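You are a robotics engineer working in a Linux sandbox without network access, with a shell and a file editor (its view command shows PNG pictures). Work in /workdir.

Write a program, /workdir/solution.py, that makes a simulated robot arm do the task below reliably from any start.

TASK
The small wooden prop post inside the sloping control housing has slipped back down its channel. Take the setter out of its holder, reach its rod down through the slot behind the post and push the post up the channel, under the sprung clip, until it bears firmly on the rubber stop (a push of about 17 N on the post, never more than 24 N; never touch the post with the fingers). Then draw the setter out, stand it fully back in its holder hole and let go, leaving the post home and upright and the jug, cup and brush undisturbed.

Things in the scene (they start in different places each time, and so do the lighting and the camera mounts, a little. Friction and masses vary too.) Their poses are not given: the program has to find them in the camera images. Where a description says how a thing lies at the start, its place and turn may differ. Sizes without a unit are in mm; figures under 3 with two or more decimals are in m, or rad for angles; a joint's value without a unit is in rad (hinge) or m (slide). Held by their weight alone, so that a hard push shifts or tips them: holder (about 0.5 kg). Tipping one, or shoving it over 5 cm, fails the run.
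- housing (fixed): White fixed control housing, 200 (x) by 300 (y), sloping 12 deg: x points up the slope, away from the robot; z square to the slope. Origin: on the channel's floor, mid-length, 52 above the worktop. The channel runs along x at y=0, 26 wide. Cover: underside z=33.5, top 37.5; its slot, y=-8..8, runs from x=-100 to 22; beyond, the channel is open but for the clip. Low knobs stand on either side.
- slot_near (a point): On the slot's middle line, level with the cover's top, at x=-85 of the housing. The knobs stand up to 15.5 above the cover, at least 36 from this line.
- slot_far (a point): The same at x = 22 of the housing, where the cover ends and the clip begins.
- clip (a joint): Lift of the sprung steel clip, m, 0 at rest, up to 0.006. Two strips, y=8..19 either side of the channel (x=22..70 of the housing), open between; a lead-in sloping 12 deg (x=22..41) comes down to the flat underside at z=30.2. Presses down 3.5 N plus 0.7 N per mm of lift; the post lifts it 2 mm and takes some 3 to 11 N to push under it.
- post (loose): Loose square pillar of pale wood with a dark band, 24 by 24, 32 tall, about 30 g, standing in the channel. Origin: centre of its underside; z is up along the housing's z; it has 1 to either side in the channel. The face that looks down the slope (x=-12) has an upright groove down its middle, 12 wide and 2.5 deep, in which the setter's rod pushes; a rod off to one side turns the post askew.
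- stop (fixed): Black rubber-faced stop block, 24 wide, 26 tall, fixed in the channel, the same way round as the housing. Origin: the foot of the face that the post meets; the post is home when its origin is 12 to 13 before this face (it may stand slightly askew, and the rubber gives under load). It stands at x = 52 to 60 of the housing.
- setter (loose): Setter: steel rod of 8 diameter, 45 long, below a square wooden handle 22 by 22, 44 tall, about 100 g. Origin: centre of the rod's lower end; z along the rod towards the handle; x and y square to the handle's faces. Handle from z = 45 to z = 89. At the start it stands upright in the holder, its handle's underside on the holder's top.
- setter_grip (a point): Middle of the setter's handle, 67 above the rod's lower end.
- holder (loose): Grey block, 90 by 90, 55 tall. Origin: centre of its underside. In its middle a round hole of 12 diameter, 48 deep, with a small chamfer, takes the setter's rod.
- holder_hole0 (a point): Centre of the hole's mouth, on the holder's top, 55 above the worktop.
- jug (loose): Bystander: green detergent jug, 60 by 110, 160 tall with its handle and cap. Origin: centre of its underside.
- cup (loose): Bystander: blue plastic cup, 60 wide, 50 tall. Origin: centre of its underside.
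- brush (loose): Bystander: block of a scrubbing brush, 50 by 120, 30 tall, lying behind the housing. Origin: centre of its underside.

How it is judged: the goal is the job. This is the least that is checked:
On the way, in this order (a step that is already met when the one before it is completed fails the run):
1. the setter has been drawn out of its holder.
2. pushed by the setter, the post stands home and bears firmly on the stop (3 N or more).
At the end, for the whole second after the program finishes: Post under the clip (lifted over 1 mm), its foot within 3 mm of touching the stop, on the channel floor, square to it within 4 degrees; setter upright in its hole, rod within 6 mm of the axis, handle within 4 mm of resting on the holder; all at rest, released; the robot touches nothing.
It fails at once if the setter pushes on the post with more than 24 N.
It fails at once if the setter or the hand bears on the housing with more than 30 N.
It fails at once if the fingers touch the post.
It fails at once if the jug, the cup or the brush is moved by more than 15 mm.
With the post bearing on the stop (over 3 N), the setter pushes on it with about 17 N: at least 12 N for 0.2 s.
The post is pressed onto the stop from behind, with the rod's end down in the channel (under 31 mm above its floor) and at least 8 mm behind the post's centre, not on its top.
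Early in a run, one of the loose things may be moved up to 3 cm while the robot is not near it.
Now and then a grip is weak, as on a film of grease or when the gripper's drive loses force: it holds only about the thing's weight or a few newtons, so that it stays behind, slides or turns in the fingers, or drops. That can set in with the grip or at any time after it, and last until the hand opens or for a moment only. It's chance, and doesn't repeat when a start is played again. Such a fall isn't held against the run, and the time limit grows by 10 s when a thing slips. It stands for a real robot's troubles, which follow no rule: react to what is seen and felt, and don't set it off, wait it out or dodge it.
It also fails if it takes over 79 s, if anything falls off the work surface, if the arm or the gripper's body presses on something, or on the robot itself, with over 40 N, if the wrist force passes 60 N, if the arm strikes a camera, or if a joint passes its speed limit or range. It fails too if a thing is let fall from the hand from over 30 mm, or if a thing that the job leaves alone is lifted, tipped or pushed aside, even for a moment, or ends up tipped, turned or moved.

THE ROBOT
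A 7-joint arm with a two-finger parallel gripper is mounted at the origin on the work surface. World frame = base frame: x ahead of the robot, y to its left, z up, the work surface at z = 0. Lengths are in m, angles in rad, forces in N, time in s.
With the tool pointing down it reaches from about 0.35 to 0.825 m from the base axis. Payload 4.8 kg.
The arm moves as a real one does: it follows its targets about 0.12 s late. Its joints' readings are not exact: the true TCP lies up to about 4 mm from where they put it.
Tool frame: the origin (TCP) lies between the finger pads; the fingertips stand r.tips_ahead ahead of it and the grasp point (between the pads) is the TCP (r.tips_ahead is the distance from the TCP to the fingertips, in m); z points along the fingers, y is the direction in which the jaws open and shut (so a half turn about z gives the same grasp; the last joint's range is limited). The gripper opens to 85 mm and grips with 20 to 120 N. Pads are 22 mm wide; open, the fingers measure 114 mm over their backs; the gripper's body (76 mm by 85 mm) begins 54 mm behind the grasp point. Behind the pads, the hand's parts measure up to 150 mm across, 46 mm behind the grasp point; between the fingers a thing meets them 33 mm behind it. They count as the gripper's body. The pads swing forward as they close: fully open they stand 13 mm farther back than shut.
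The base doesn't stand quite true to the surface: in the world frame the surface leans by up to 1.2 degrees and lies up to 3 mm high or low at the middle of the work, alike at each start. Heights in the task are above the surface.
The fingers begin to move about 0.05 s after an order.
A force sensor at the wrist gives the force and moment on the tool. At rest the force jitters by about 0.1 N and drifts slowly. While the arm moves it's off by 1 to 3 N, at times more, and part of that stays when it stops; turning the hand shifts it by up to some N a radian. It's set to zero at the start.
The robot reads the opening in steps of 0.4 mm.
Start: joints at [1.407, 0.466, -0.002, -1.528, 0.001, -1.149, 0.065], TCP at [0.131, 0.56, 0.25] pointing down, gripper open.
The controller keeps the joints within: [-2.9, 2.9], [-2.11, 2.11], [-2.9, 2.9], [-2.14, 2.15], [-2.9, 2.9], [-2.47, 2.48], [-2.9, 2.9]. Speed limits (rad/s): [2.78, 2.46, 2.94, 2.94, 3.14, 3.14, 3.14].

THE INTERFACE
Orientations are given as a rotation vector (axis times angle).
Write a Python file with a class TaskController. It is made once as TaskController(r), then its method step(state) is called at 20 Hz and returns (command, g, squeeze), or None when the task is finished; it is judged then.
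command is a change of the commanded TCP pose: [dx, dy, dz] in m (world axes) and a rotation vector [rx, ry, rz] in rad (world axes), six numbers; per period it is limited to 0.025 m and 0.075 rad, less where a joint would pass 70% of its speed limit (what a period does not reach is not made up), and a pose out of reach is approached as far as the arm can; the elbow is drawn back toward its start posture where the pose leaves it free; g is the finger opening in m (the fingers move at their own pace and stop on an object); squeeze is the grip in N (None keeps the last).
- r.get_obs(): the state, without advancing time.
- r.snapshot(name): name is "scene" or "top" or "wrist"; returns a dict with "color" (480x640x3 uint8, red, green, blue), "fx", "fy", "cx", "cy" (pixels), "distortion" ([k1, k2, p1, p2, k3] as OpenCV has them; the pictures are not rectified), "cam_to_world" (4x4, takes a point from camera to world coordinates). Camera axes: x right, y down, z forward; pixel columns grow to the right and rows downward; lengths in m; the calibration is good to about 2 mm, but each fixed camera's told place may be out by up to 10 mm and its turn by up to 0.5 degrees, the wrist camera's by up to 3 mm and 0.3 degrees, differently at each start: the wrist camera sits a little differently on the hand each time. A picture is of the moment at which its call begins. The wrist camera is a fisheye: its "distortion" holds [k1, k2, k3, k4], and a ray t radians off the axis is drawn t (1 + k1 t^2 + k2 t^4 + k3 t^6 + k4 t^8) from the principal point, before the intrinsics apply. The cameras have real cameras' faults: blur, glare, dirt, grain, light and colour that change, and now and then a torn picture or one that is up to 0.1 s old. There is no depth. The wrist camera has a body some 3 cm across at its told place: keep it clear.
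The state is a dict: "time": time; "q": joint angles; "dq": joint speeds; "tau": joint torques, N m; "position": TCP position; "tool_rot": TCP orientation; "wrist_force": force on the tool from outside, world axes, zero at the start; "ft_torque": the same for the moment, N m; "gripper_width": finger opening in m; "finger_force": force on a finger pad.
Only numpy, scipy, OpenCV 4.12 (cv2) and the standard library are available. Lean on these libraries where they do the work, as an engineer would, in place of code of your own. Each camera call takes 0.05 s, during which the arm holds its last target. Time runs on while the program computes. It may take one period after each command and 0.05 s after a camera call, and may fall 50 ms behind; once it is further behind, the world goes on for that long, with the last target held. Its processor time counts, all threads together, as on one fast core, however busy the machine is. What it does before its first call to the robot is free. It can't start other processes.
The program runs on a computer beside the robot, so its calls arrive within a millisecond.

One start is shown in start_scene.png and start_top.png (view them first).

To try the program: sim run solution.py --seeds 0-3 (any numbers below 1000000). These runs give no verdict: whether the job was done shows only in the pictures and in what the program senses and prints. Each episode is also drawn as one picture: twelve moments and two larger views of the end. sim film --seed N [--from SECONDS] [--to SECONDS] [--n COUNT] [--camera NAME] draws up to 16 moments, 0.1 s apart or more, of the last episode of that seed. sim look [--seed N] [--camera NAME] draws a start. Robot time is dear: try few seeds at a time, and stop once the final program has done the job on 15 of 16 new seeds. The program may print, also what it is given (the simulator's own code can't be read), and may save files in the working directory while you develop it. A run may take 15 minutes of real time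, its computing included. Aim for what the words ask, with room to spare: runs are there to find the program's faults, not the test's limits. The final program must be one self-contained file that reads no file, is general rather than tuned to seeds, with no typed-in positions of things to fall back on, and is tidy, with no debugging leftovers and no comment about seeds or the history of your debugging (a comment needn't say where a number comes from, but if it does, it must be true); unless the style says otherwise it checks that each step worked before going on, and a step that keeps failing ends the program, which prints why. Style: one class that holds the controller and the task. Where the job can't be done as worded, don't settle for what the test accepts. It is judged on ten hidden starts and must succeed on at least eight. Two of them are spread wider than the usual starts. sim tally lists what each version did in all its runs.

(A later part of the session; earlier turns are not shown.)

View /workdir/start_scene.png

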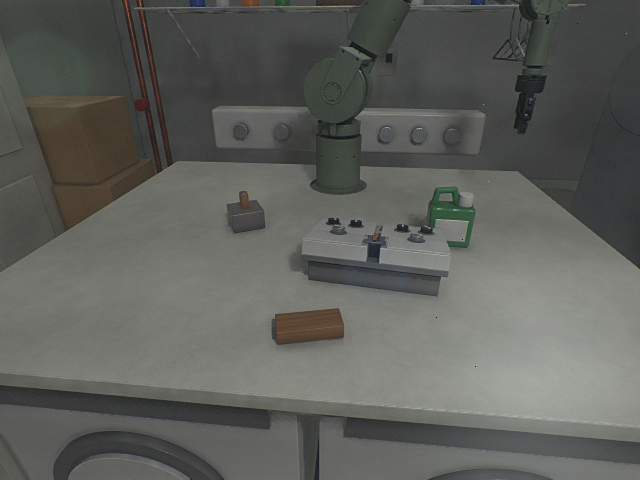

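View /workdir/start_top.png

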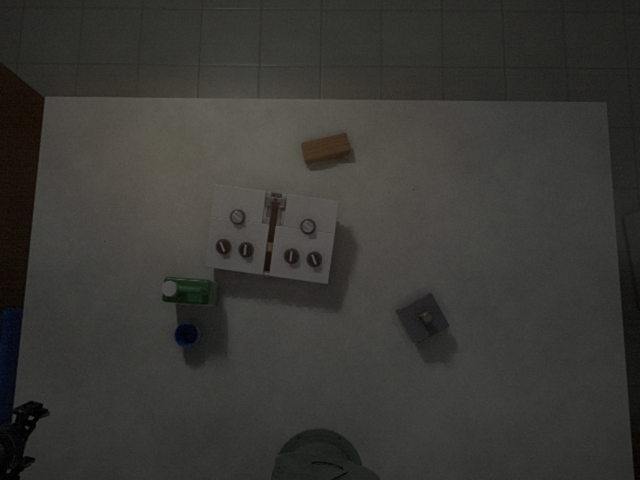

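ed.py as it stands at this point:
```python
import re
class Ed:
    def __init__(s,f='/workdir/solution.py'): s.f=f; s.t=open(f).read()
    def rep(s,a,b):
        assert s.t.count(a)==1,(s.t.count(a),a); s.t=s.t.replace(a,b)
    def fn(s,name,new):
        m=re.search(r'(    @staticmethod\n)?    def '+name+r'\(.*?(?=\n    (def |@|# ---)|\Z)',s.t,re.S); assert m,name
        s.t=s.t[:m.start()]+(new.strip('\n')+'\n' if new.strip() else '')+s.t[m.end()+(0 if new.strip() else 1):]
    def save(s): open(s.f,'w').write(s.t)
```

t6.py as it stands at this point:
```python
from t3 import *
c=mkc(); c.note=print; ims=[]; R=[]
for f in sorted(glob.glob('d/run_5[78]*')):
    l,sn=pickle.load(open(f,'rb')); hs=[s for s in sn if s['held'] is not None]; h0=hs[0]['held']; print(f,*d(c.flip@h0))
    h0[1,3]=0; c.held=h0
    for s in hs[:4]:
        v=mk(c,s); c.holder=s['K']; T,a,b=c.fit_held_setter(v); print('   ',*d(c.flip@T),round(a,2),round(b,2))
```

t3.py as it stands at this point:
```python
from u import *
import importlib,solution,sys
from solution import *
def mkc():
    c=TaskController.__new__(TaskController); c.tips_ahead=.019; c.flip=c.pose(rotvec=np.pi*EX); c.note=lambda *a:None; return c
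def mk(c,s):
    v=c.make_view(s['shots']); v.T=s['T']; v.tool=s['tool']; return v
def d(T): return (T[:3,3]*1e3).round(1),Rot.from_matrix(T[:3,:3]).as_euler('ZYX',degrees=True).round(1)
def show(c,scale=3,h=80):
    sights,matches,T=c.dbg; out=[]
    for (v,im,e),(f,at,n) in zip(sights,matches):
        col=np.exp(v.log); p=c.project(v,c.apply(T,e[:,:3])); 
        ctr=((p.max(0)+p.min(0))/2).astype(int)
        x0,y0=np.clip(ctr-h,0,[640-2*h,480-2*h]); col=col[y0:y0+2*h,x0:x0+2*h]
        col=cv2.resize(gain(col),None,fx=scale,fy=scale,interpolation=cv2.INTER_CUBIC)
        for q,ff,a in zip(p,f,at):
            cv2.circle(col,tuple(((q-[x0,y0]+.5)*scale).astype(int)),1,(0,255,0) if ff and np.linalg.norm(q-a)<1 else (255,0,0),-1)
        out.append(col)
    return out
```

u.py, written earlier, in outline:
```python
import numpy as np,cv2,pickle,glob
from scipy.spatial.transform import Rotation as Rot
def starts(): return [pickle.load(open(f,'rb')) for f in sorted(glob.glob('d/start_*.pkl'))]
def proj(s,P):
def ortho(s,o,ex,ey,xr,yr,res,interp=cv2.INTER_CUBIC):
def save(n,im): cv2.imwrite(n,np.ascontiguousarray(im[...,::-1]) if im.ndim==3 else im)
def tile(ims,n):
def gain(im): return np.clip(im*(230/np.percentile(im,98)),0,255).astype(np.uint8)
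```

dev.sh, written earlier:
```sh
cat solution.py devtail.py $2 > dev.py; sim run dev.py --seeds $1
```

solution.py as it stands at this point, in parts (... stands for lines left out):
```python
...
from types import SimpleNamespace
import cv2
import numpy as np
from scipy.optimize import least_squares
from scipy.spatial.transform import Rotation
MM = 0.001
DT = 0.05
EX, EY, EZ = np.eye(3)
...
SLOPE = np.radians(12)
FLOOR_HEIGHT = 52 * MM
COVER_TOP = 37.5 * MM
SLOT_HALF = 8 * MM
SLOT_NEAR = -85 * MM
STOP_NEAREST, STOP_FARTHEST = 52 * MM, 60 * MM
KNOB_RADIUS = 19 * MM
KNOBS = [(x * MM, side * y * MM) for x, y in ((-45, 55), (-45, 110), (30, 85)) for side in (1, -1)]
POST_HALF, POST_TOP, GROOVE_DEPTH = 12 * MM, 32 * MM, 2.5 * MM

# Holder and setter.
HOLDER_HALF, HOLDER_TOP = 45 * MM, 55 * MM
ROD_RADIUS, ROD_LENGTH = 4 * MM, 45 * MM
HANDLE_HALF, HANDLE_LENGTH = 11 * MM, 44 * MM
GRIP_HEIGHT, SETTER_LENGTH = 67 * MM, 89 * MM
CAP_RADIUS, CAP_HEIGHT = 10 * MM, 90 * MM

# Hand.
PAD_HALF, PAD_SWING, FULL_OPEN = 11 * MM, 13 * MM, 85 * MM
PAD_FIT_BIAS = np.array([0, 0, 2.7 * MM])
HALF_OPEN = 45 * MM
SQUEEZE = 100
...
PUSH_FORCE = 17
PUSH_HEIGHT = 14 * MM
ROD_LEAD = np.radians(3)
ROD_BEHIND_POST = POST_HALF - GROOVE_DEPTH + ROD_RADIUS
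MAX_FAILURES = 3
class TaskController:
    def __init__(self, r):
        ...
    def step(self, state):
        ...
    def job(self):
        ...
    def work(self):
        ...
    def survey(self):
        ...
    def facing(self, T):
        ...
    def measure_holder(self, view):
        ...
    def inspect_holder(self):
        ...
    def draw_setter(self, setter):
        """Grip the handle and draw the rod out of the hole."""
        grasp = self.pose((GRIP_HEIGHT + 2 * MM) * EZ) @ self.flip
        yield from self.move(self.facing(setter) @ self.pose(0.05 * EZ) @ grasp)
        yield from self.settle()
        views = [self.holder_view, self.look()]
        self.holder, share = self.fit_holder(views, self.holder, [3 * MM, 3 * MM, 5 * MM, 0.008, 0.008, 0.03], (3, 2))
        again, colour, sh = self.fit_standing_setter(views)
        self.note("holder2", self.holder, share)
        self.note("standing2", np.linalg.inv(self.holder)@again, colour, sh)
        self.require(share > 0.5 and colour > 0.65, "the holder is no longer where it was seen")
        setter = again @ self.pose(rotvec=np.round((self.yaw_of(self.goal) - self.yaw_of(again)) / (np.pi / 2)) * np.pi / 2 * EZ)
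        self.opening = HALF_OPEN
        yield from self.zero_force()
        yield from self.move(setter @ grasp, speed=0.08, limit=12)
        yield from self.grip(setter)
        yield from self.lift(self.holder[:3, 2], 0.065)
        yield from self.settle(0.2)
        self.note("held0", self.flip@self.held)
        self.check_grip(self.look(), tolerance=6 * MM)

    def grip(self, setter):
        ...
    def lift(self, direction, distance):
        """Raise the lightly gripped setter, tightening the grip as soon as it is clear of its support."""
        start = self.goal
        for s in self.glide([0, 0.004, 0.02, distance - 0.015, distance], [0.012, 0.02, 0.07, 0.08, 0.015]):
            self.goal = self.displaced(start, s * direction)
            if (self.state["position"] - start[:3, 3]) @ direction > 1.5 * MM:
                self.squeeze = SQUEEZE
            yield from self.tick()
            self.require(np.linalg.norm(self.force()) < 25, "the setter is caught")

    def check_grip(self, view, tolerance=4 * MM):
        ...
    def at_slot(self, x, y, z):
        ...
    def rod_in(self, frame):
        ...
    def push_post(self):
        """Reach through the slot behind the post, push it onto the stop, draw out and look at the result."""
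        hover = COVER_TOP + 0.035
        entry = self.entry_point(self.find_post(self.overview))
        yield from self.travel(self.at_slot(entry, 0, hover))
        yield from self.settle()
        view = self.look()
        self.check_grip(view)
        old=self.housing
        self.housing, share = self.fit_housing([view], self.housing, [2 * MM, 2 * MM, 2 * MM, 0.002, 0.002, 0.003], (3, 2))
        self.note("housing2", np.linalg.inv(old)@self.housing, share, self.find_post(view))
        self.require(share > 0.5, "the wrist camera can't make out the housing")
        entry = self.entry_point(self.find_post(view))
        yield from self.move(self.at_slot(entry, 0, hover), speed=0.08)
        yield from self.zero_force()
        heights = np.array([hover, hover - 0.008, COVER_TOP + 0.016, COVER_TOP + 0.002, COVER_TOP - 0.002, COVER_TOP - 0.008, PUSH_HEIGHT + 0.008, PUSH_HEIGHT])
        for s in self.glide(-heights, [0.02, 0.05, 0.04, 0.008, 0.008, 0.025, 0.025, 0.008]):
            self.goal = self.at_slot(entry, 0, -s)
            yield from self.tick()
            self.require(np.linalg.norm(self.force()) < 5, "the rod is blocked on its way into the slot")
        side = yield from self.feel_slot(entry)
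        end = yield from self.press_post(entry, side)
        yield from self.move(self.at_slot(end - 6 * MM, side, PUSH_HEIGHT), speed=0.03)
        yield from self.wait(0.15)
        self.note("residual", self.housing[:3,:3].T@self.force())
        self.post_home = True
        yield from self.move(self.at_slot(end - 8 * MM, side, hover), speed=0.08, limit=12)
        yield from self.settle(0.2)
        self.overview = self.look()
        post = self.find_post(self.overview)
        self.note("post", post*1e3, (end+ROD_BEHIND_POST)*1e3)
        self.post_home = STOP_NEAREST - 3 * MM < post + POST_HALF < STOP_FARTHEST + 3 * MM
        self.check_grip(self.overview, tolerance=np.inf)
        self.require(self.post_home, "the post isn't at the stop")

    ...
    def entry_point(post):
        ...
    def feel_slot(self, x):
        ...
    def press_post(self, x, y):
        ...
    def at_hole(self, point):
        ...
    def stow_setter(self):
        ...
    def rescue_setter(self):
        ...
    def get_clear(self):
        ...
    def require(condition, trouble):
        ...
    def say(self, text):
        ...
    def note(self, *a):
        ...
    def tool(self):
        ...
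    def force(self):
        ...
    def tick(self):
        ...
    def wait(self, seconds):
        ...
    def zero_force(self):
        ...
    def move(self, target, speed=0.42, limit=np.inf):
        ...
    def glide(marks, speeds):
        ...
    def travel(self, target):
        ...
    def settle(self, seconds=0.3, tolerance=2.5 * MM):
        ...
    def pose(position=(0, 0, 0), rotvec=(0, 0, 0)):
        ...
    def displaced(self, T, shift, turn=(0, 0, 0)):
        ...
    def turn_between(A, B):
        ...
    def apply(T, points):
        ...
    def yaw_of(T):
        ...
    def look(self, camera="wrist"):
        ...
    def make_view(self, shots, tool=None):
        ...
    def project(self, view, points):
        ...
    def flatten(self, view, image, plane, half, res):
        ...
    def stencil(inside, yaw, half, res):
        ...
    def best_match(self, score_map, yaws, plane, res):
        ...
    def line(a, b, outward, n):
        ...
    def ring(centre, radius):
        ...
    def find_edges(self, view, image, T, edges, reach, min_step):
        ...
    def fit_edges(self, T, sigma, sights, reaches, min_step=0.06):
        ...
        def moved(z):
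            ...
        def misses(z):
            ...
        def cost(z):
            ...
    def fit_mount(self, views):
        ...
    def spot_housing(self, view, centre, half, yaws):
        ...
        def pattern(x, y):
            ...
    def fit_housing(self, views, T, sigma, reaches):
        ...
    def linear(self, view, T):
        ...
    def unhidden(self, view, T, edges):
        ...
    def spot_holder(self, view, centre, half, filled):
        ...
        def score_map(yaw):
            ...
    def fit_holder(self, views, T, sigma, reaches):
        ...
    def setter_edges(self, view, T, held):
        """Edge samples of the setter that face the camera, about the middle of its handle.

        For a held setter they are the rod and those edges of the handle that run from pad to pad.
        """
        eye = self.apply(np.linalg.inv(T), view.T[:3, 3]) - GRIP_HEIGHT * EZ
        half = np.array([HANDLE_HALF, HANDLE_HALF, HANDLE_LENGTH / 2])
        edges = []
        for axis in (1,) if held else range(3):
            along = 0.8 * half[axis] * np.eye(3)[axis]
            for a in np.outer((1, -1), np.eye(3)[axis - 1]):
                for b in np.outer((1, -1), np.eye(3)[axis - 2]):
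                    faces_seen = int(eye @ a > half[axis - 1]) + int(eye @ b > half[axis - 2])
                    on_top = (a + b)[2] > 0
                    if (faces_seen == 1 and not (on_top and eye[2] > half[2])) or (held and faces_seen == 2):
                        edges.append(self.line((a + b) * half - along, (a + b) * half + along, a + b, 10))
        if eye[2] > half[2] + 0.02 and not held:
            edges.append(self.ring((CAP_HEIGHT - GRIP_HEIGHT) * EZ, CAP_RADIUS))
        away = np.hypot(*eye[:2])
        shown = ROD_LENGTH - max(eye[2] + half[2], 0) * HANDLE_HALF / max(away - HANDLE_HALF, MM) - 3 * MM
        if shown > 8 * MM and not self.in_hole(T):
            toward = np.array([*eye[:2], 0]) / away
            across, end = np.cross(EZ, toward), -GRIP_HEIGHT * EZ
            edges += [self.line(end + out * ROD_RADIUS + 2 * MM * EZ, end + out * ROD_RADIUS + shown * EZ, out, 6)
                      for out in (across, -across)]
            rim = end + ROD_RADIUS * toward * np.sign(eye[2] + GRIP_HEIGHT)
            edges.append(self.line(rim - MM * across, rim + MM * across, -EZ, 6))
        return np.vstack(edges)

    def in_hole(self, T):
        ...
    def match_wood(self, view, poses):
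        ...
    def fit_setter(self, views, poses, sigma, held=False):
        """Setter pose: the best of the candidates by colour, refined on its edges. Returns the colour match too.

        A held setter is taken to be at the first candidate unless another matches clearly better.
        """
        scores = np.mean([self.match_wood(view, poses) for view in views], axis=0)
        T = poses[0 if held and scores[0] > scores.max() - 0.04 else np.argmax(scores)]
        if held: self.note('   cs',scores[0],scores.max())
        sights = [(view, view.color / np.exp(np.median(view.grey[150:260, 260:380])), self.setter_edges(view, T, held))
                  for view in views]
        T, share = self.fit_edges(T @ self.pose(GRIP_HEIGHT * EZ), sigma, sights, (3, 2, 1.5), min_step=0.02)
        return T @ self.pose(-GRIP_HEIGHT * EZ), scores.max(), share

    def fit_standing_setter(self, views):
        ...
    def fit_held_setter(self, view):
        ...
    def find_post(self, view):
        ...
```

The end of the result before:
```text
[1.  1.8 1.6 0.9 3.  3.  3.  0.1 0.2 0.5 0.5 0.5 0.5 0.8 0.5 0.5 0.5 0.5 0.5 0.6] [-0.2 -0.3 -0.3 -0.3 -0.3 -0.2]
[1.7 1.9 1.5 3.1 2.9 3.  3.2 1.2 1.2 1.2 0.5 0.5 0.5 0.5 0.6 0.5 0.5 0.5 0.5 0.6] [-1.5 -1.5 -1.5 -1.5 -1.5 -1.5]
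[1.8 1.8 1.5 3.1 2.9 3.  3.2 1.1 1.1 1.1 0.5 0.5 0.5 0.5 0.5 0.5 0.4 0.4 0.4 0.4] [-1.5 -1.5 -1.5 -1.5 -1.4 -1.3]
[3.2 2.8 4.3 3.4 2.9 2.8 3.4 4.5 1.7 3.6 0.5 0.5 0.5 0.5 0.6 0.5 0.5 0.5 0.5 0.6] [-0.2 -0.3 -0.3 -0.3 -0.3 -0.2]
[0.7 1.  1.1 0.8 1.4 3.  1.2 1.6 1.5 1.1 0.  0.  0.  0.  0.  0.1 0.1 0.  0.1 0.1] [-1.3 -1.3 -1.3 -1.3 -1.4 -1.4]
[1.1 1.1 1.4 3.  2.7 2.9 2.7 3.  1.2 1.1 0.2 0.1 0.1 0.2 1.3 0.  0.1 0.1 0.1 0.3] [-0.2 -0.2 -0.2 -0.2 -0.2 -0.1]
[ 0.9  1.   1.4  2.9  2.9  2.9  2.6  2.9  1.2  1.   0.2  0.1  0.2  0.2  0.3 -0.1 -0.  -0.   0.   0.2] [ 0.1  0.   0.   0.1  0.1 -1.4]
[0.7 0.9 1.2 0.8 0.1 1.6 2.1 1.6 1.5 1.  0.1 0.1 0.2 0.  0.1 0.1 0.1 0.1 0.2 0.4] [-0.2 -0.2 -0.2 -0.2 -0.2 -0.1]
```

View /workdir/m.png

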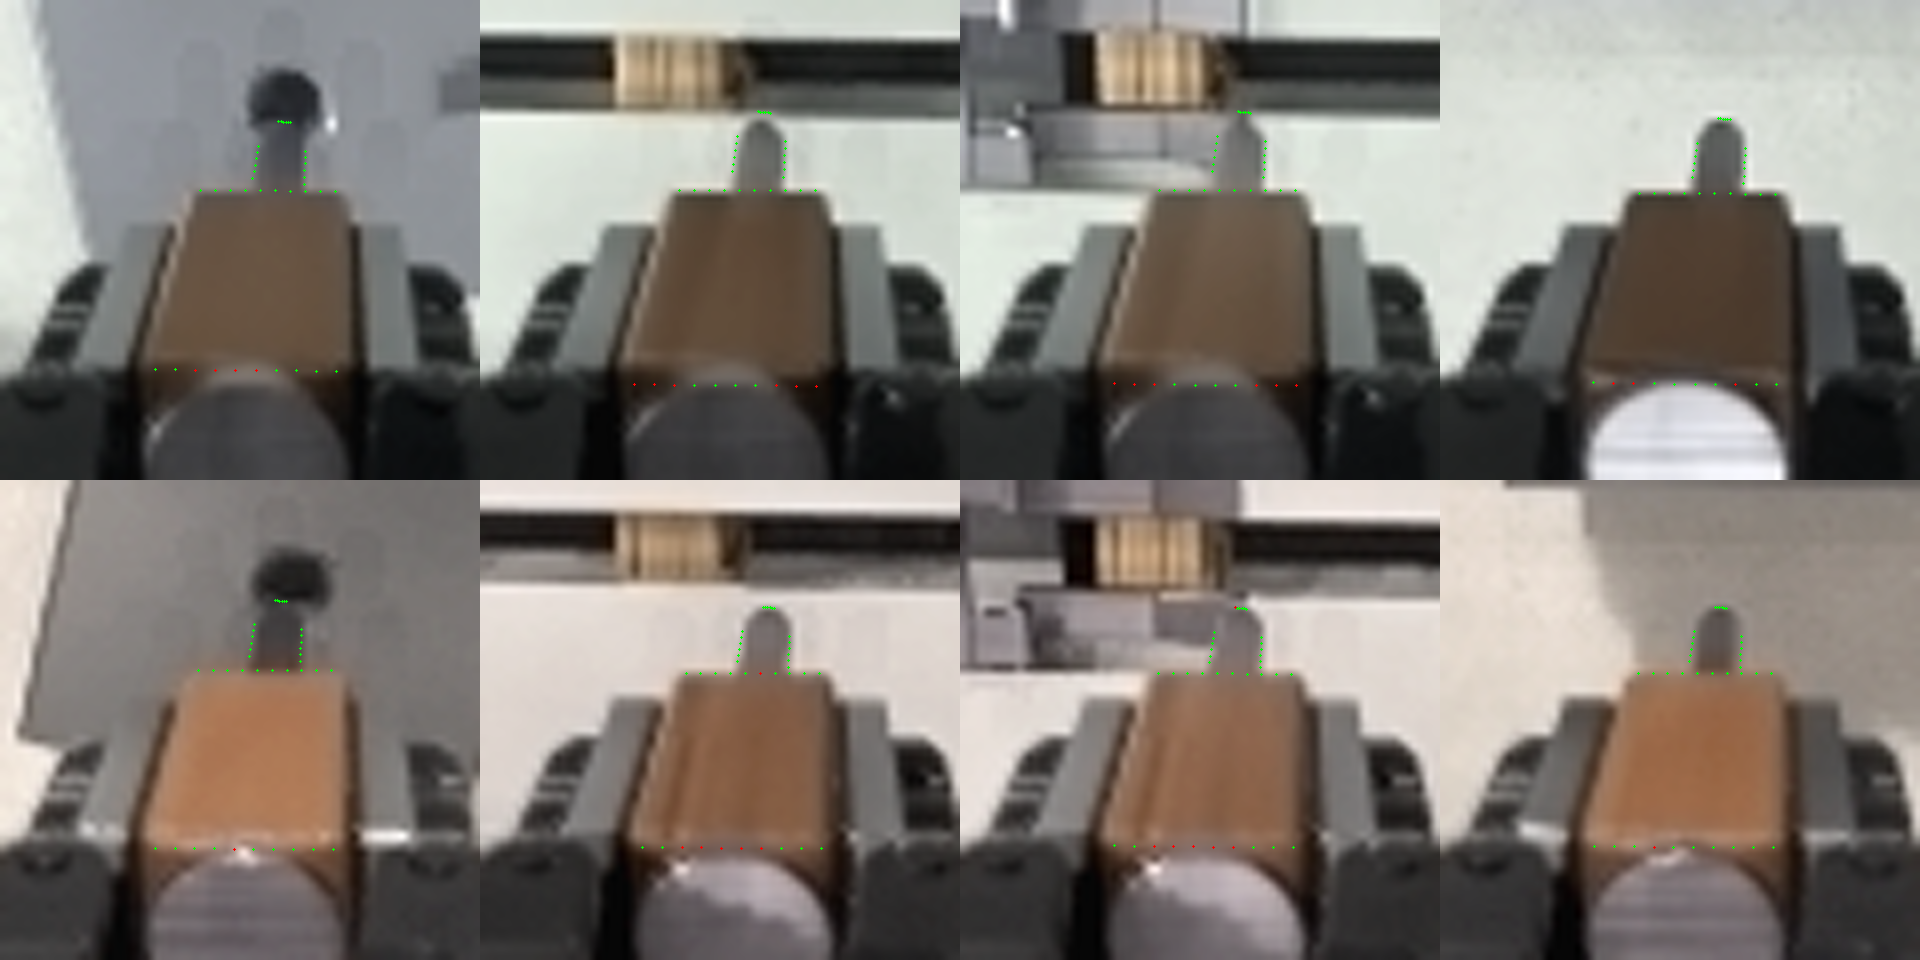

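```bash
cd /workdir; python3 - <<'E'
from ed import *
e=Ed()
e.rep('''                        edges.append(self.line((a + b) * half - along, (a + b) * half + along, a + b, 10))
''','''                        middle = (a + b) * half - on_top * (SETTER_LENGTH - WOOD_TOP) * EZ
                        edge = self.line(middle - along, middle + along, a + b, 12)
                        edges.append(edge[abs(edge[:, axis]) > 5 * MM] if on_top else edge)
''')
e.rep("CAP_RADIUS, CAP_HEIGHT = 10 * MM, 90 * MM","WOOD_TOP, CAP_RADIUS, CAP_HEIGHT = 87.5 * MM, 10 * MM, 90 * MM")
e.rep("        if held: self.note('   cs',scores[0],scores.max())\n","")
e.rep("self.lift(self.holder[:3, 2], 0.065)","self.lift(self.holder[:3, 2], 0.115)")
e.rep("[0, 0.004, 0.02, distance - 0.015, distance], [0.012, 0.02, 0.07, 0.08, 0.015]","[0, 0.004, 0.02, 0.05, distance - 0.025, distance], [0.012, 0.02, 0.07, 0.1, 0.16, 0.025]")
e.rep("self.check_grip(self.look(), tolerance=6 * MM)","self.check_grip(self.look())")
e.rep('''        hover = COVER_TOP + 0.035
        entry = self.entry_point(self.find_post(self.overview))
        yield from self.travel(self.at_slot(entry, 0, hover))
''','''        hover = COVER_TOP + 0.03
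        entry = self.entry_point(self.find_post(self.overview))
        yield from self.travel(self.at_slot(entry, 8 * MM, hover + 0.015))
''')
e.rep('''speed=0.08, limit=12)
        yield from self.settle(0.2)
        self.overview''','''speed=0.1, limit=12)
        yield from self.move(self.at_slot(0, 8 * MM, hover + 0.015))
        yield from self.settle(0.2)
        self.overview''')
e.rep("[hover, hover - 0.008, COVER_TOP + 0.016,","[hover, hover - 0.007, COVER_TOP + 0.016,")
e.save()
E
python3 t6.py | tail -10;  sh dev.sh 6-11
```

```text
d/run_58535114.pkl [ -1.3   0.2 -68.8] [-0.   0.3  0.1]
    [ -0.6  -0.  -67.5] [-0.  -0.3  0.1] 0.94 0.81
    [ -0.2  -0.  -67.2] [-0.  -0.7  0.1] 0.83 0.83
    [ -1.   -0.  -67.3] [-0.  -0.   0.1] 0.92 0.97
    [ -0.9  -0.  -67.3] [-0.  -0.   0.1] 0.93 0.97
d/run_58535117.pkl [  0.5   1.7 -69.6] [-0.1  0.1  0.2]
    [  1.4  -0.  -67.8] [-0.1 -0.7  0.2] 0.95 0.94
    [  3.1  -0.  -67.3] [-0.1 -2.2  0.2] 0.83 0.92
    [  3.1  -0.  -67.3] [-0.1 -2.2  0.2] 0.8 0.81
    [  2.  -0. -67.] [-0.1 -1.2  0.2] 0.95 0.94
seed 6: ran (43.48 s, 0.43 s of it while the program computed)
  peaks (forces smoothed over 0.04 s; joint_speed as a share of its limit): {'wrist_N': 17.47, 'joint_speed': 0.22}
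  printed:
    /workdir/d/run_61617576.pkl
      4.6 housing [651.7  82.2  55.9] [ -3.3 -11.7  -0.4] 1.0 [ 0.17 -1.8   2.09] -0.0235
      7.2 holder [497.1 430.2  57.9] [25.2  0.1  0.1] 0.9125 [np.float64(0.9125), np.float64(0.9125), np.float64(0.9125)]
      7.2 standing [ -0.2   0.8 -45. ] [-14.1   0.    0. ] 0.6985 0.7222
      8.8 holder2 [496.9 430.1  58.1] [-64.9   0.1  -0.1] 0.9519
      8.8 standing2 [ -0.5   0.9 -45. ] [-18.2   0.    0. ] 0.7987 0.8083
     13.4 held0 [ -0.3  -0.  -68.2] [-0.   0.2 -0. ]
     13.4 held [  0.4  -0.  -67.6] [ 0.  -0.4 -0. ] 0.9398 0.8333 97.2638 0.0209
     15.5 held [  0.2  -0.  -67.7] [ 0.  -0.3 -0. ] 0.9191 1.0 97.0904 0.0209
     15.5 housing2 [-0.1 -0.   0.7] [-0.  0.  0.] 1.0 -0.0245
     21.8 walls [ 5.09 -3.59] 0.7502
     29.6 pressed [35.87  0.72 13.62] 16.4551 38.9981 0.7502
     30.2 residual [-0.4   0.18 -0.15]
     32.1 post 48.5 49.3743
     32.1 held [  0.3  -0.  -67.7] [ 0.  -0.4 -0. ] 0.9262 1.0 98.0987 0.0209
     34.9 held [  0.5  -0.  -67.4] [-0.  -0.6 -0. ] 0.9439 0.9722 98.1854 0.0209
     34.9 holder [495.9 428.5  58.2] [-64.9   0.1  -0.1] 0.95 [np.float64(0.95), np.float64(0.9375)]
     40.0 seated [ -0.17   0.35 -44.49] [-1.65 -1.53 12.79]
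     41.9 holder [496.1 428.6  58.1] [-64.7   0.3  -0.1] 0.8875 [np.float64(0.8875), np.float64(0.8875), np.float64(0.8875)]
     41.9 standing [ -0.5   1.4 -45. ] [8.8 0.  0. ] 0.7106 0.75
     41.9 s  done: the post is home and the setter stands in its holder
seed 7: ran (42.13 s, 0.72 s of it while the program computed)
  peaks (forces smoothed over 0.04 s; joint_speed as a share of its limit): {'wrist_N': 16.94, 'joint_speed': 0.27}
  printed:
    /workdir/d/run_61618233.pkl
      4.9 housing [657.4 -50.3  56.4] [ -7.5 -11.8  -0.4] 0.9929 [-0.3   0.04  0.43] -0.0095
      7.5 holder [ 373.2 -344.    64.3] [56.9  0.  -0. ] 1.0 [np.float64(1.0), np.float64(1.0), np.float64(1.0)]
      7.5 standing [ -0.8   0.3 -45. ] [7.1 0.  0. ] 0.7953 0.9167
      8.7 holder2 [ 373.1 -343.9   64.6] [-123.2   -0.1    0. ] 1.0
      8.7 standing2 [ -0.9   0.3 -45. ] [4.7 0.  0. ] 0.8295 0.8417
     13.3 held0 [  0.7  -0.  -69.7] [-0.  0. -0.]
     13.3 held [  2.6  -0.  -69.6] [ 0.  -1.6 -0. ] 0.882 0.8333 97.7625 0.0209
     15.5 held [  2.4  -0.  -70. ] [-0.  -1.4 -0. ] 0.822 1.0 97.7504 0.0209
     15.5 housing2 [-0.  -0.1  1.2] [ 0.1 -0.  -0. ] 1.0 -0.0095
     21.7 walls [ 5.24 -3.27] 0.9881
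     27.9 pressed [30.4   1.02 13.52] 16.2142 33.9381 0.9881
     28.6 residual [-0.71  0.24 -0.25]
     30.4 post 43.5 43.9024
     30.4 held [  2.4  -0.  -70. ] [-0.  -1.4 -0. ] 0.8097 1.0 98.7497 0.0209
     32.9 held [  2.6  -0.  -69.6] [ 0.  -1.6 -0. ] 0.9076 0.9444 98.7161 0.0209
     32.9 holder [ 370.4 -343.6   64.2] [-123.3   -0.3    0.1] 0.975 [np.float64(0.975), np.float64(0.975)]
     38.3 seated [ -0.49  -0.08 -45.87] [-1.22 -0.18  4.27]
     40.5 holder [ 370.4 -343.4   64.6] [-123.1   -0.4    0.1] 0.875 [np.float64(0.875), np.float64(0.875), np.float64(0.875)]
     40.5 standing [  0.4   0.4 -45. ] [-0.2  0.   0. ] 0.7415 0.8667
     40.5 s  done: the post is home and the setter stands in its holder
seed 8: ran (42.8 s, 0.45 s of it while the program computed)
  peaks (forces smoothed over 0.04 s; joint_speed as a share of its limit): {'wrist_N': 17.77, 'joint_speed': 0.31}
  printed:
    /workdir/d/run_61618224.pkl
      4.4 housing [559.8  99.2  55.9] [  8.3 -11.6   0. ] 0.9859 [-0.07  0.21  0.34] -0.0225
      6.8 holder [475.5 348.7  57.5] [3.8 0.  0.3] 0.9 [np.float64(0.9), np.float64(0.9), np.float64(0.9)]
      6.8 standing [ -0.3   1.9 -45. ] [8.6 0.  0. ] 0.8875 0.8333
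      8.0 holder2 [475.7 348.6  58.2] [-86.    0.3  -0.1] 0.9048
      8.0 standing2 [ -1.1   1.2 -45. ] [-12.8   0.    0. ] 0.8974 0.7917
     13.5 held0 [  0.5  -0.  -70. ] [-0.   0.1 -0. ]
     13.5 held [  2.1  -0.  -70.1] [ 0.  -1.4 -0. ] 0.9295 0.8333 95.9961 0.0212
     15.2 held [  2.   -0.  -69.8] [-0.  -1.3 -0. ] 0.8113 0.9167 96.1887 0.0212
     15.2 housing2 [ 0.4 -0.1  0.9] [-0.  0. -0.] 1.0 -0.023
     21.5 walls [ 4.96 -3.62] 0.6673
     28.7 pressed [35.37  0.78 13.6 ] 16.7809 38.9223 0.6673
     29.4 residual [-0.01  0.06 -0.56]
     31.2 post 47.0 48.8695
     31.2 held [  2.2  -0.  -69.7] [-0.  -1.4 -0. ] 0.8568 0.9167 96.7667 0.0212
     34.1 held [  2.2   0.  -69.9] [ 0.  -1.4 -0. ] 0.9335 1.0 96.767 0.0212
     34.1 holder [473.6 345.8  59. ] [-85.9   0.3  -0.1] 0.9125 [np.float64(0.9125), np.float64(0.9125)]
     39.3 seated [ -0.47   0.07 -45.11] [-1.   -0.5   5.14]
     41.2 holder [473.5 345.9  58.6] [-86.    0.4  -0.2] 0.925 [np.float64(0.925), np.float64(0.925), np.float64(0.925)]
     41.2 standing [  0.1   0.8 -45. ] [3.2 0.  0. ] 0.8868 0.7083
     41.2 s  done: the post is home and the setter stands in its holder
seed 9: ran (18.22 s, 0.42 s of it while the program computed)
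  peaks (forces smoothed over 0.04 s; joint_speed as a share of its limit): {'wrist_N': 24.97, 'joint_speed': 0.38}
  printed:
    /workdir/d/run_61617033.pkl
      4.1 housing [504.2 -82.6  57.5] [  8.2 -11.7  -0.1] 1.0 [-0.02 -2.07  0.77] -0.006
      6.8 holder [ 353.4 -415.8   65.7] [26.2 -0.  -0. ] 0.8375 [np.float64(0.8375), np.float64(0.8375), np.float64(0.8375)]
      6.8 standing [ -1.3   0.1 -45. ] [25.  0.  0.] 0.4992 0.7917
      6.8 s  trouble: setter lost
      9.2 holder [ 353.5 -416.    65.2] [-153.9   -0.1    0.1] 0.825 [np.float64(0.825), np.float64(0.825), np.float64(0.825)]
      9.2 standing [ -0.9   1.  -45. ] [26.7  0.   0. ] 0.8746 0.6944
     10.3 holder2 [ 353.5 -416.    65.2] [-153.9   -0.2    0.1] 0.8
     10.3 standing2 [ -1.4  -0.1 -45. ] [22.5  0.   0. ] 0.9082 0.7833
     12.5 s  trouble: the setter is caught
     15.4 held [  1.3  -0.  -67.1] [-0.  -0.7 -0. ] 0.8154 1.0 22.9728 0.0216
     15.4 holder [ 351.2 -413.7   65.5] [-153.8   -0.2    0. ] 0.6625 [np.float64(0.6625), np.float64(0.6625)]
     15.4 s  trouble: the wrist camera can't make out the holder
     16.9 s  giving up after 3 failed steps
seed 10: ran (43.8 s, 0.55 s of it while the program computed)
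  peaks (forces smoothed over 0.04 s; joint_speed as a share of its limit): {'wrist_N': 17.08, 'joint_speed': 0.38}
  printed:
    /workdir/d/run_61962125.pkl
      4.8 housing [570.2  13.   56.3] [ -9.8 -11.9  -0.4] 0.993 [ 1.27  0.95 -1.03] -0.0085
      7.6 holder [ 402.9 -396.5   63.8] [81.5  0.1  0.1] 0.8375 [np.float64(0.55), np.float64(0.8375), np.float64(0.8375)]
      7.6 standing [ -0.4   2.1 -45. ] [-1.7  0.   0. ] 0.8845 0.7
      9.3 holder2 [ 402.8 -396.5   64.3] [-98.5  -0.2  -0.3] 0.8286
      9.3 standing2 [ -0.7   0.8 -45. ] [-17.8   0.    0. ] 0.9186 0.8167
     14.7 held0 [  0.3  -0.  -70. ] [-0.   0.1 -0. ]
     14.7 held [  1.8  -0.  -70.6] [-0.  -1.2 -0. ] 0.9451 0.9167 95.2611 0.0216
     17.0 held [  1.8   0.  -70.6] [-0.  -1.2 -0. ] 0.8241 0.8889 95.3645 0.0216
     17.0 housing2 [ 0.3 -0.2  1.3] [ 0.  0. -0.] 1.0 -0.01
     23.2 walls [ 5.04 -3.61] 0.7173
     29.8 pressed [31.7   0.67 13.62] 15.9892 35.0447 0.7182
     30.4 residual [-0.53 -0.    0.04]
     32.3 post 44.0 45.2007
     32.3 held [  1.8  -0.  -70.6] [-0.  -1.1 -0. ] 0.8482 0.9167 96.1578 0.0216
     34.9 held [  2.   -0.  -70.3] [-0.  -1.2 -0. ] 0.9334 0.8889 96.162 0.0216
     34.9 holder [ 401.  -395.2   64.9] [-98.9  -0.3  -0.3] 0.8125 [np.float64(0.8125), np.float64(0.8125)]
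     40.2 seated [ -0.31   0.1  -45.49] [-3.29 -0.58 15.12]
     42.3 holder [ 401.1 -395.5   64.4] [-98.7  -0.4  -0.3] 0.85 [np.float64(0.85), np.float64(0.85), np.float64(0.85)]
     42.3 standing [ -1.1   1.5 -45. ] [10.1  0.   0. ] 0.9028 0.6806
     42.3 s  done: the post is home and the setter stands in its holder
seed 11: ran (44.61 s, 0.41 s of it while the program computed)
  peaks (forces smoothed over 0.04 s; joint_speed as a share of its limit): {'wrist_N': 28.65, 'joint_speed': 0.21}
  printed:
    /workdir/d/run_62351196.pkl
      4.7 housing [643.9 -67.5  56.2] [-13.3 -11.6  -0.4] 1.0 [ 2.24 -1.65 -0.89] -0.029
      8.0 holder [346.8 359.1  58.4] [73.2 -0.  -0. ] 0.9625 [np.float64(0.6375), np.float64(0.9625), np.float64(0.9625)]
      8.0 standing [  0.8   0.9 -45. ] [12.5  0.   0. ] 0.8076 0.7333
      9.5 holder2 [346.8 359.1  58.6] [-16.8  -0.1  -0. ] 0.9709
      9.5 standing2 [  0.    0.1 -45. ] [3.9 0.  0. ] 0.8678 0.8083
     13.7 held0 [ -0.1  -0.  -69.3] [-0.   0.1 -0. ]
     13.7 held [  0.4  -0.  -67.5] [ 0.  -0.4 -0. ] 0.9391 0.8056 97.6412 0.0209
     16.3 held [ -0.3  -0.  -67.7] [ 0.   0.1 -0. ] 0.8624 1.0 97.5878 0.0209
     16.3 housing2 [-0.2  0.2  0.4] [ 0. -0.  0.] 1.0 -0.03
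     22.6 walls [ 4.58 -3.98] 0.2972
     29.9 pressed [30.1   0.33 13.48] 17.3069 33.4945 0.2972
     30.5 residual [ 0.03  0.23 -0.01]
     32.4 post 42.5 43.6002
     32.4 held [ -0.4  -0.  -67.7] [-0.   0.2 -0. ] 0.8798 1.0 98.8214 0.0209
     36.2 held [ -0.3  -0.  -67.3] [ 0.   0.1 -0. ] 0.9396 0.7778 98.8628 0.0209
     36.2 holder [345.4 357.6  58.8] [-16.9  -0.    0.1] 1.0 [np.float64(1.0), np.float64(1.0)]
     40.9 seated [  0.02   0.16 -43.1 ] [-3.48  0.38 27.05]
     43.0 holder [346.  357.9  59.4] [73.4  0.2  0.1] 0.95 [np.float64(0.9375), np.float64(0.925), np.float64(0.95)]
     43.0 standing [  0.2  -0.3 -45. ] [1.6 0.  0. ] 0.811 0.8667
     43.0 s  done: the post is home and the setter stands in its holder
seed 6 drawn, picture: /workdir/pics/film_26_6.png
seed 7 drawn, picture: /workdir/pics/film_26_7.png
seed 8 drawn, picture: /workdir/pics/film_26_8.png
seed 9 drawn, picture: /workdir/pics/film_26_9.png
seed 10 drawn, picture: /workdir/pics/film_26_10.png
seed 11 drawn, picture: /workdir/pics/film_26_11.png
6 run
```

```bash
cd /workdir; cat > t8.py <<'E'
from t3 import *
c=mkc(); ims=[]
for f in ['d/run_61617033.pkl','d/run_61618224.pkl','d/run_61962125.pkl']:
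    l,sn=pickle.load(open(f,'rb')); c.holder=K=sn[-1]['K'] if '033' in f else sn[5]['K']
    k=0
    for s in sn[3:7]:
        if s['held'] is not None and '033' not in f: continue
        v=mk(c,s); T,a=c.fit_holder([v],K,[.003,.003,.003,.008,.008,.03],(4,3,2)); c.holder=T
        c.dbg=([(v,None,np.vstack([x[2] for x in c.dbg[0]]))],[[np.concatenate(z) for z in zip(*c.dbg[1])]],c.dbg[2]); ims+=show(c,4,60)
        if s['held'] is None and ('033' not in f or k in(0,2)): S,b,sh=c.fit_standing_setter([v]); print(f,d(np.linalg.inv(K)@S),a,b,sh); ims+=show(c,10,24)
        k+=1
save('m2.png',tile(ims,4))
l,sn=pickle.load(open('d/run_61617033.pkl','rb'))
for x in l:
    if 11.2<x['time']<12.9: print(round(x['time'],2),((x['goal'][:3,3]-x['K'][:3,3])*1e3).round(1),((x['position']-x['goal'][:3,3])*1e3).round(1),x['wrist_force'].round(1),round(x['finger_force']),x['gripper_width'])
E
python3 t8.py
```

View /workdir/m2.png

```text
d/run_61617033.pkl (array([ -1.1,   0.1, -44.5]), array([15.1,  0. ,  0. ])) 0.8375 0.5099013578028192 0.8333333333333334
d/run_61617033.pkl (array([  1.3,   0.2, -37.1]), array([17.3, -0.1, -0.1])) 0.88 0.8877141276566418 0.7083333333333334
d/run_61618224.pkl (array([ -0.7,   1.6, -45.7]), array([7.2, 0.3, 0. ])) 0.9 0.8767792707247194 0.75
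d/run_61618224.pkl (array([ -1. ,   1.2, -44. ]), array([-13.5,  -0. ,   0. ])) 0.96 0.9184147764322131 0.9166666666666666
d/run_61962125.pkl (array([ -0.3,   2. , -45.3]), array([-2.2, -0.1, -0.1])) 0.8375 0.8913994520563571 0.65
d/run_61962125.pkl (array([ -1.1,   0.5, -45.4]), array([-15.5,  -0. ,   0. ])) 0.7916666666666666 0.9437670764110796 0.9666666666666667
11.22 [ 1.3  0.4 39.4] [ 0.7 -1.3 15.3] [-0.9  0.3 -0.7] 0 0.044958
11.28 [ 1.3  0.5 35.8] [ 0.1 -1.  13.4] [-1.1  0.7 -0.1] 0 0.044958
11.32 [ 1.3  0.6 32.6] [-0.2 -0.5 11.4] [-0.9  0.1 -0.4] 0 0.044958
11.38 [ 1.3  0.6 29.7] [-0.6  0.1  9.5] [-0.8 -0.2 -0.6] 0 0.044958
11.43 [ 1.3  0.7 27.3] [-1.1  0.2  7.8] [-1.2  0.  -0.6] 0 0.044958
11.47 [ 1.3  0.7 25.5] [-1.4  0.2  6.3] [-1.5 -0.2 -0.1] 0 0.044958
11.53 [ 1.3  0.8 24.4] [-1.5  0.2  4.7] [-1.5 -0.2 -0.1] 0 0.044958
11.57 [ 1.3  0.8 24. ] [-1.2  0.2  3.1] [-1.3 -0.1 -0.2] 0 0.044958
11.62 [ 1.3  0.8 24. ] [-0.8  0.4  1.6] [-1.6  0.  -0.7] 0 0.044958
11.68 [ 1.3  0.8 24. ] [-0.6  0.5  0.7] [-1.5  0.5 -0.6] 0 0.044958
11.72 [ 1.3  0.8 24. ] [-0.4  0.5  0.4] [-1.4  0.4 -0.7] 0 0.038939999999999995
11.78 [ 1.3  0.8 24. ] [-0.4  0.3  0.3] [-1.6  0.3 -0.4] 0 0.032568
11.82 [ 1.3  0.8 24. ] [-0.3  0.3  0.3] [-1.5  0.3 -0.4] 0 0.03186
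11.88 [ 1.3  0.8 24. ] [-0.4  0.3  0.3] [-1.4  0.4 -0.3] 0 0.03186
11.93 [ 1.3  0.8 24. ] [-0.4  0.3  0.2] [-1.4  0.2 -0.4] 0 0.03186
11.97 [ 1.3  0.8 24. ] [-0.4  0.4  0.2] [-1.5  0.3 -0.1] 0 0.03186
12.03 [ 1.3  0.8 24. ] [-0.6  0.5  0.2] [-1.2  0.2 -0.2] 0 0.03186
12.07 [ 1.3  0.8 24. ] [-0.6  0.6  0.1] [-1.4  0.3 -0.4] 0 0.026196
12.12 [ 1.3  0.8 24. ] [-0.6  0.6  0.1] [-1.9  1.7  8.1] 24 0.021594
12.18 [ 1.3  0.8 24. ] [-0.6  0.6  0.1] [-2.4  1.5 11.3] 25 0.021594
12.22 [ 1.3  0.8 24. ] [-0.5  0.6  0.1] [-4.8 -1.1 13.4] 25 0.021594
12.28 [ 1.3  0.8 24. ] [-0.4  0.7  0.1] [-5.3 -1.8 16.1] 25 0.021594
12.32 [ 1.3  0.8 24. ] [-0.2  0.7  0.1] [-5.9 -2.1 18.7] 26 0.021594
12.38 [ 1.3  0.8 24.6] [-0.1  0.8 -0.5] [-6.4 -2.3 21.2] 26 0.021594
12.43 [ 1.3  0.8 25.3] [-0.   0.9 -1.2] [-7.1 -2.7 23.6] 26 0.021594
12.47 [ 0.8  1.4 26.5] [ 0.6  0.3 -2.4] [-7.4 -2.7 24.3] 26 0.021594
12.53 [ 0.8  1.4 26.5] [ 0.8  0.4 -2.4] [-3.7 -1.5  9.3] 25 0.021594
12.57 [ 0.8  1.4 26.5] [ 1.1  0.6 -2.2] [-0.7  0.2 -1.1] 23 0.021594
12.62 [ 0.8  1.4 26.5] [ 1.1  0.9 -2. ] [-1.2  0.6 -1.4] 23 0.021594
12.68 [ 0.8  1.4 26.5] [ 1.2  1.1 -1.7] [-1.4  0.4 -1.1] 23 0.021594
12.72 [ 0.8  1.4 26.5] [ 1.4  1.3 -1.3] [-2.1 -0.4 -1.6] 23 0.021594
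12.78 [ 0.8  1.4 26.8] [ 1.5  1.1 -1.2] [-1.3 -0.1 -1.3] 23 0.021594
12.82 [ 0.8  1.4 27.9] [ 1.9  0.8 -1.7] [-1.4  0.3 -1.3] 23 0.021594
12.88 [ 0.8  1.4 29.5] [ 1.9  1.  -3. ] [-2.  -0.4 -1.3] 23 0.021594
```

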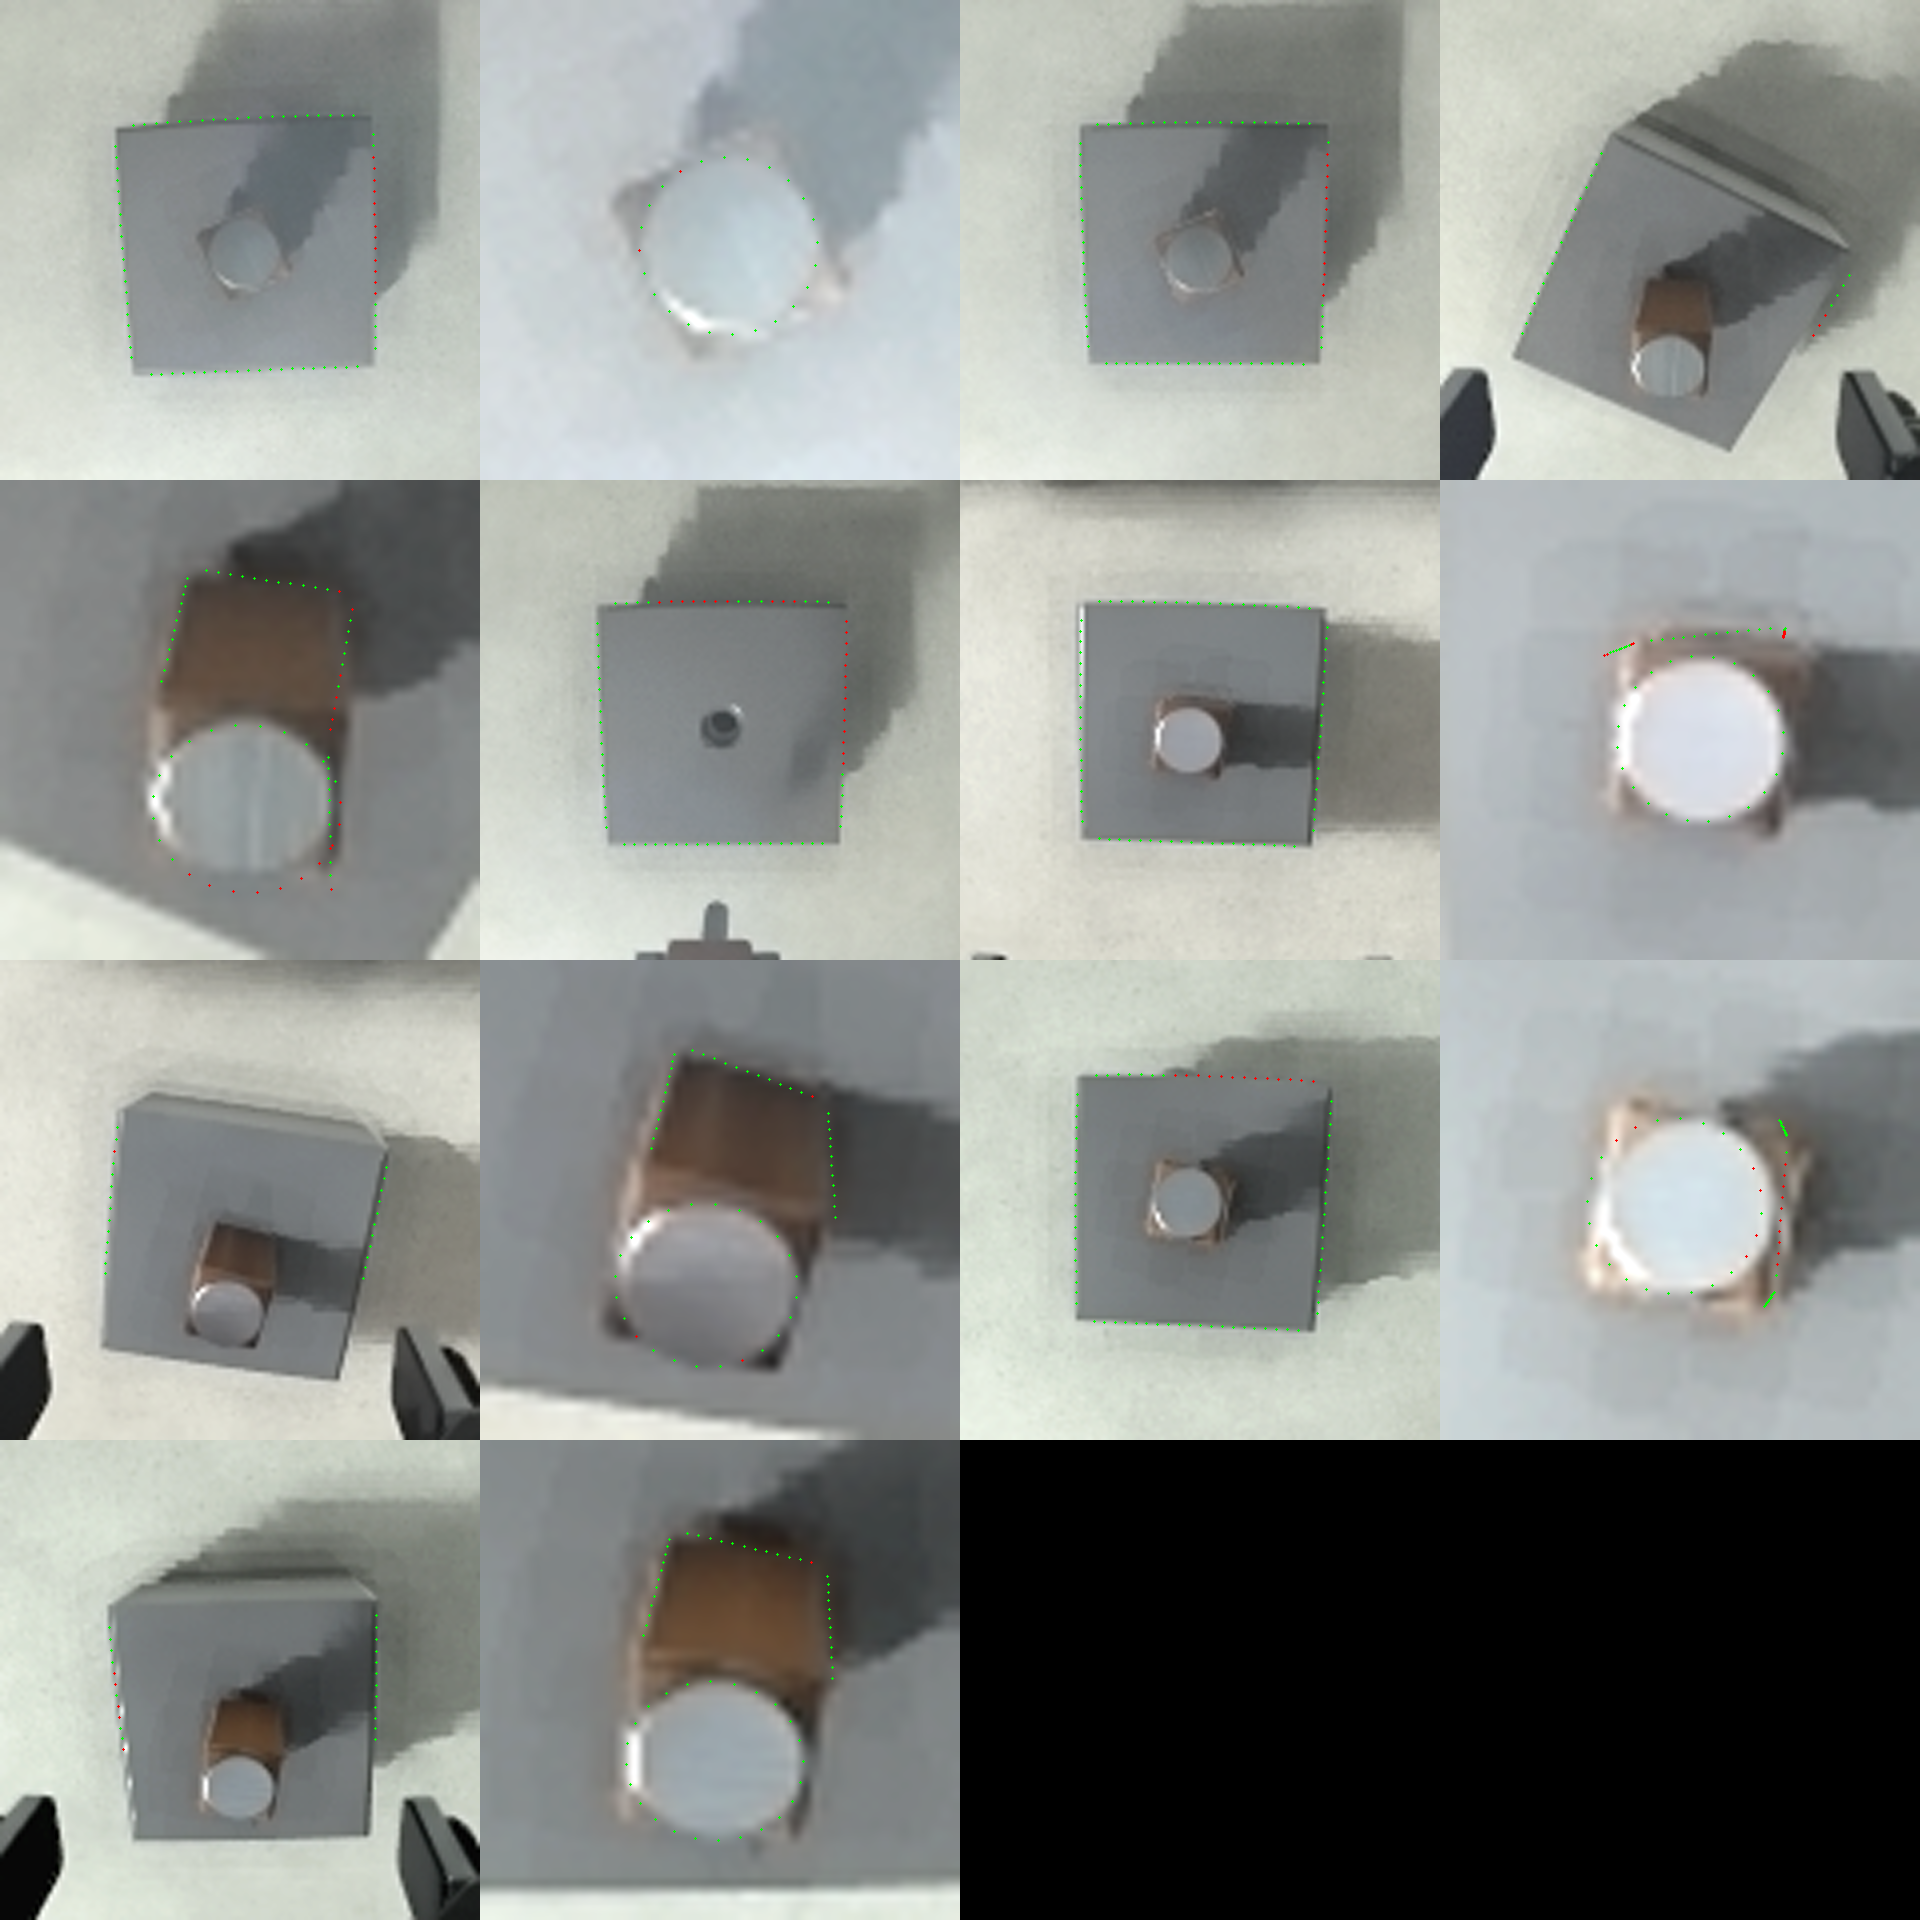

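```bash
cd /workdir; cat > fk.py <<'E'
from u import *
from scipy.optimize import least_squares
Q=[];P=[];R=[]
for f in glob.glob('d/run_6*'):
    l,sn=pickle.load(open(f,'rb'))
    for x in l[::15]: Q.append(x['q']);P.append(x['position']);R.append(x['tool_rot'])
Q,P=np.array(Q),np.array(P);R=Rot.from_rotvec(R)
import itertools
def frames(Q,s):
    r=Rot.identity(len(Q));out=[]
    for i,a in enumerate('zyzyzyz'): r=r*Rot.from_euler(a,s[i]*Q[:,i]); out.append(r)
    return out
best=min((((frames(Q,(1,1)+s)[-1].inv()*R).as_matrix().std(0).sum(),s) for s in itertools.product((1,-1),repeat=5)));print(best)
F=frames(Q,(1,1)+best[1]); print((F[-1].inv()*R)[0].as_matrix())
A=np.concatenate([np.tile([[0],[0],[1.]],(len(Q),1,1)),F[2].as_matrix()[:,:,[0,2]],F[3].as_matrix()[:,:,[0,2]],F[5].as_matrix()[:,:,[0,2]]],2).reshape(-1,7)
x,res,*_=np.linalg.lstsq(A,P.ravel(),rcond=None);print(x,np.sqrt(res/len(A)))
print(Q.min(0),Q.max(0))
E
python3 fk.py
```

```text
(np.float64(7.622054957805134e-15), (1, -1, 1, -1, 1))
[[-1. -0.  0.]
 [ 0. -1. -0.]
 [ 0. -0.  1.]]
[ 0.4945 -0.0175  0.4147  0.0911  0.4454 -0.0452  0.3625] [0.022]
[-0.7434  0.219  -0.7264 -2.0545 -0.1158 -1.1773  0.0646] [ 1.4074  0.8093  0.2225 -1.2851  0.4548 -0.4282  2.402 ]
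```

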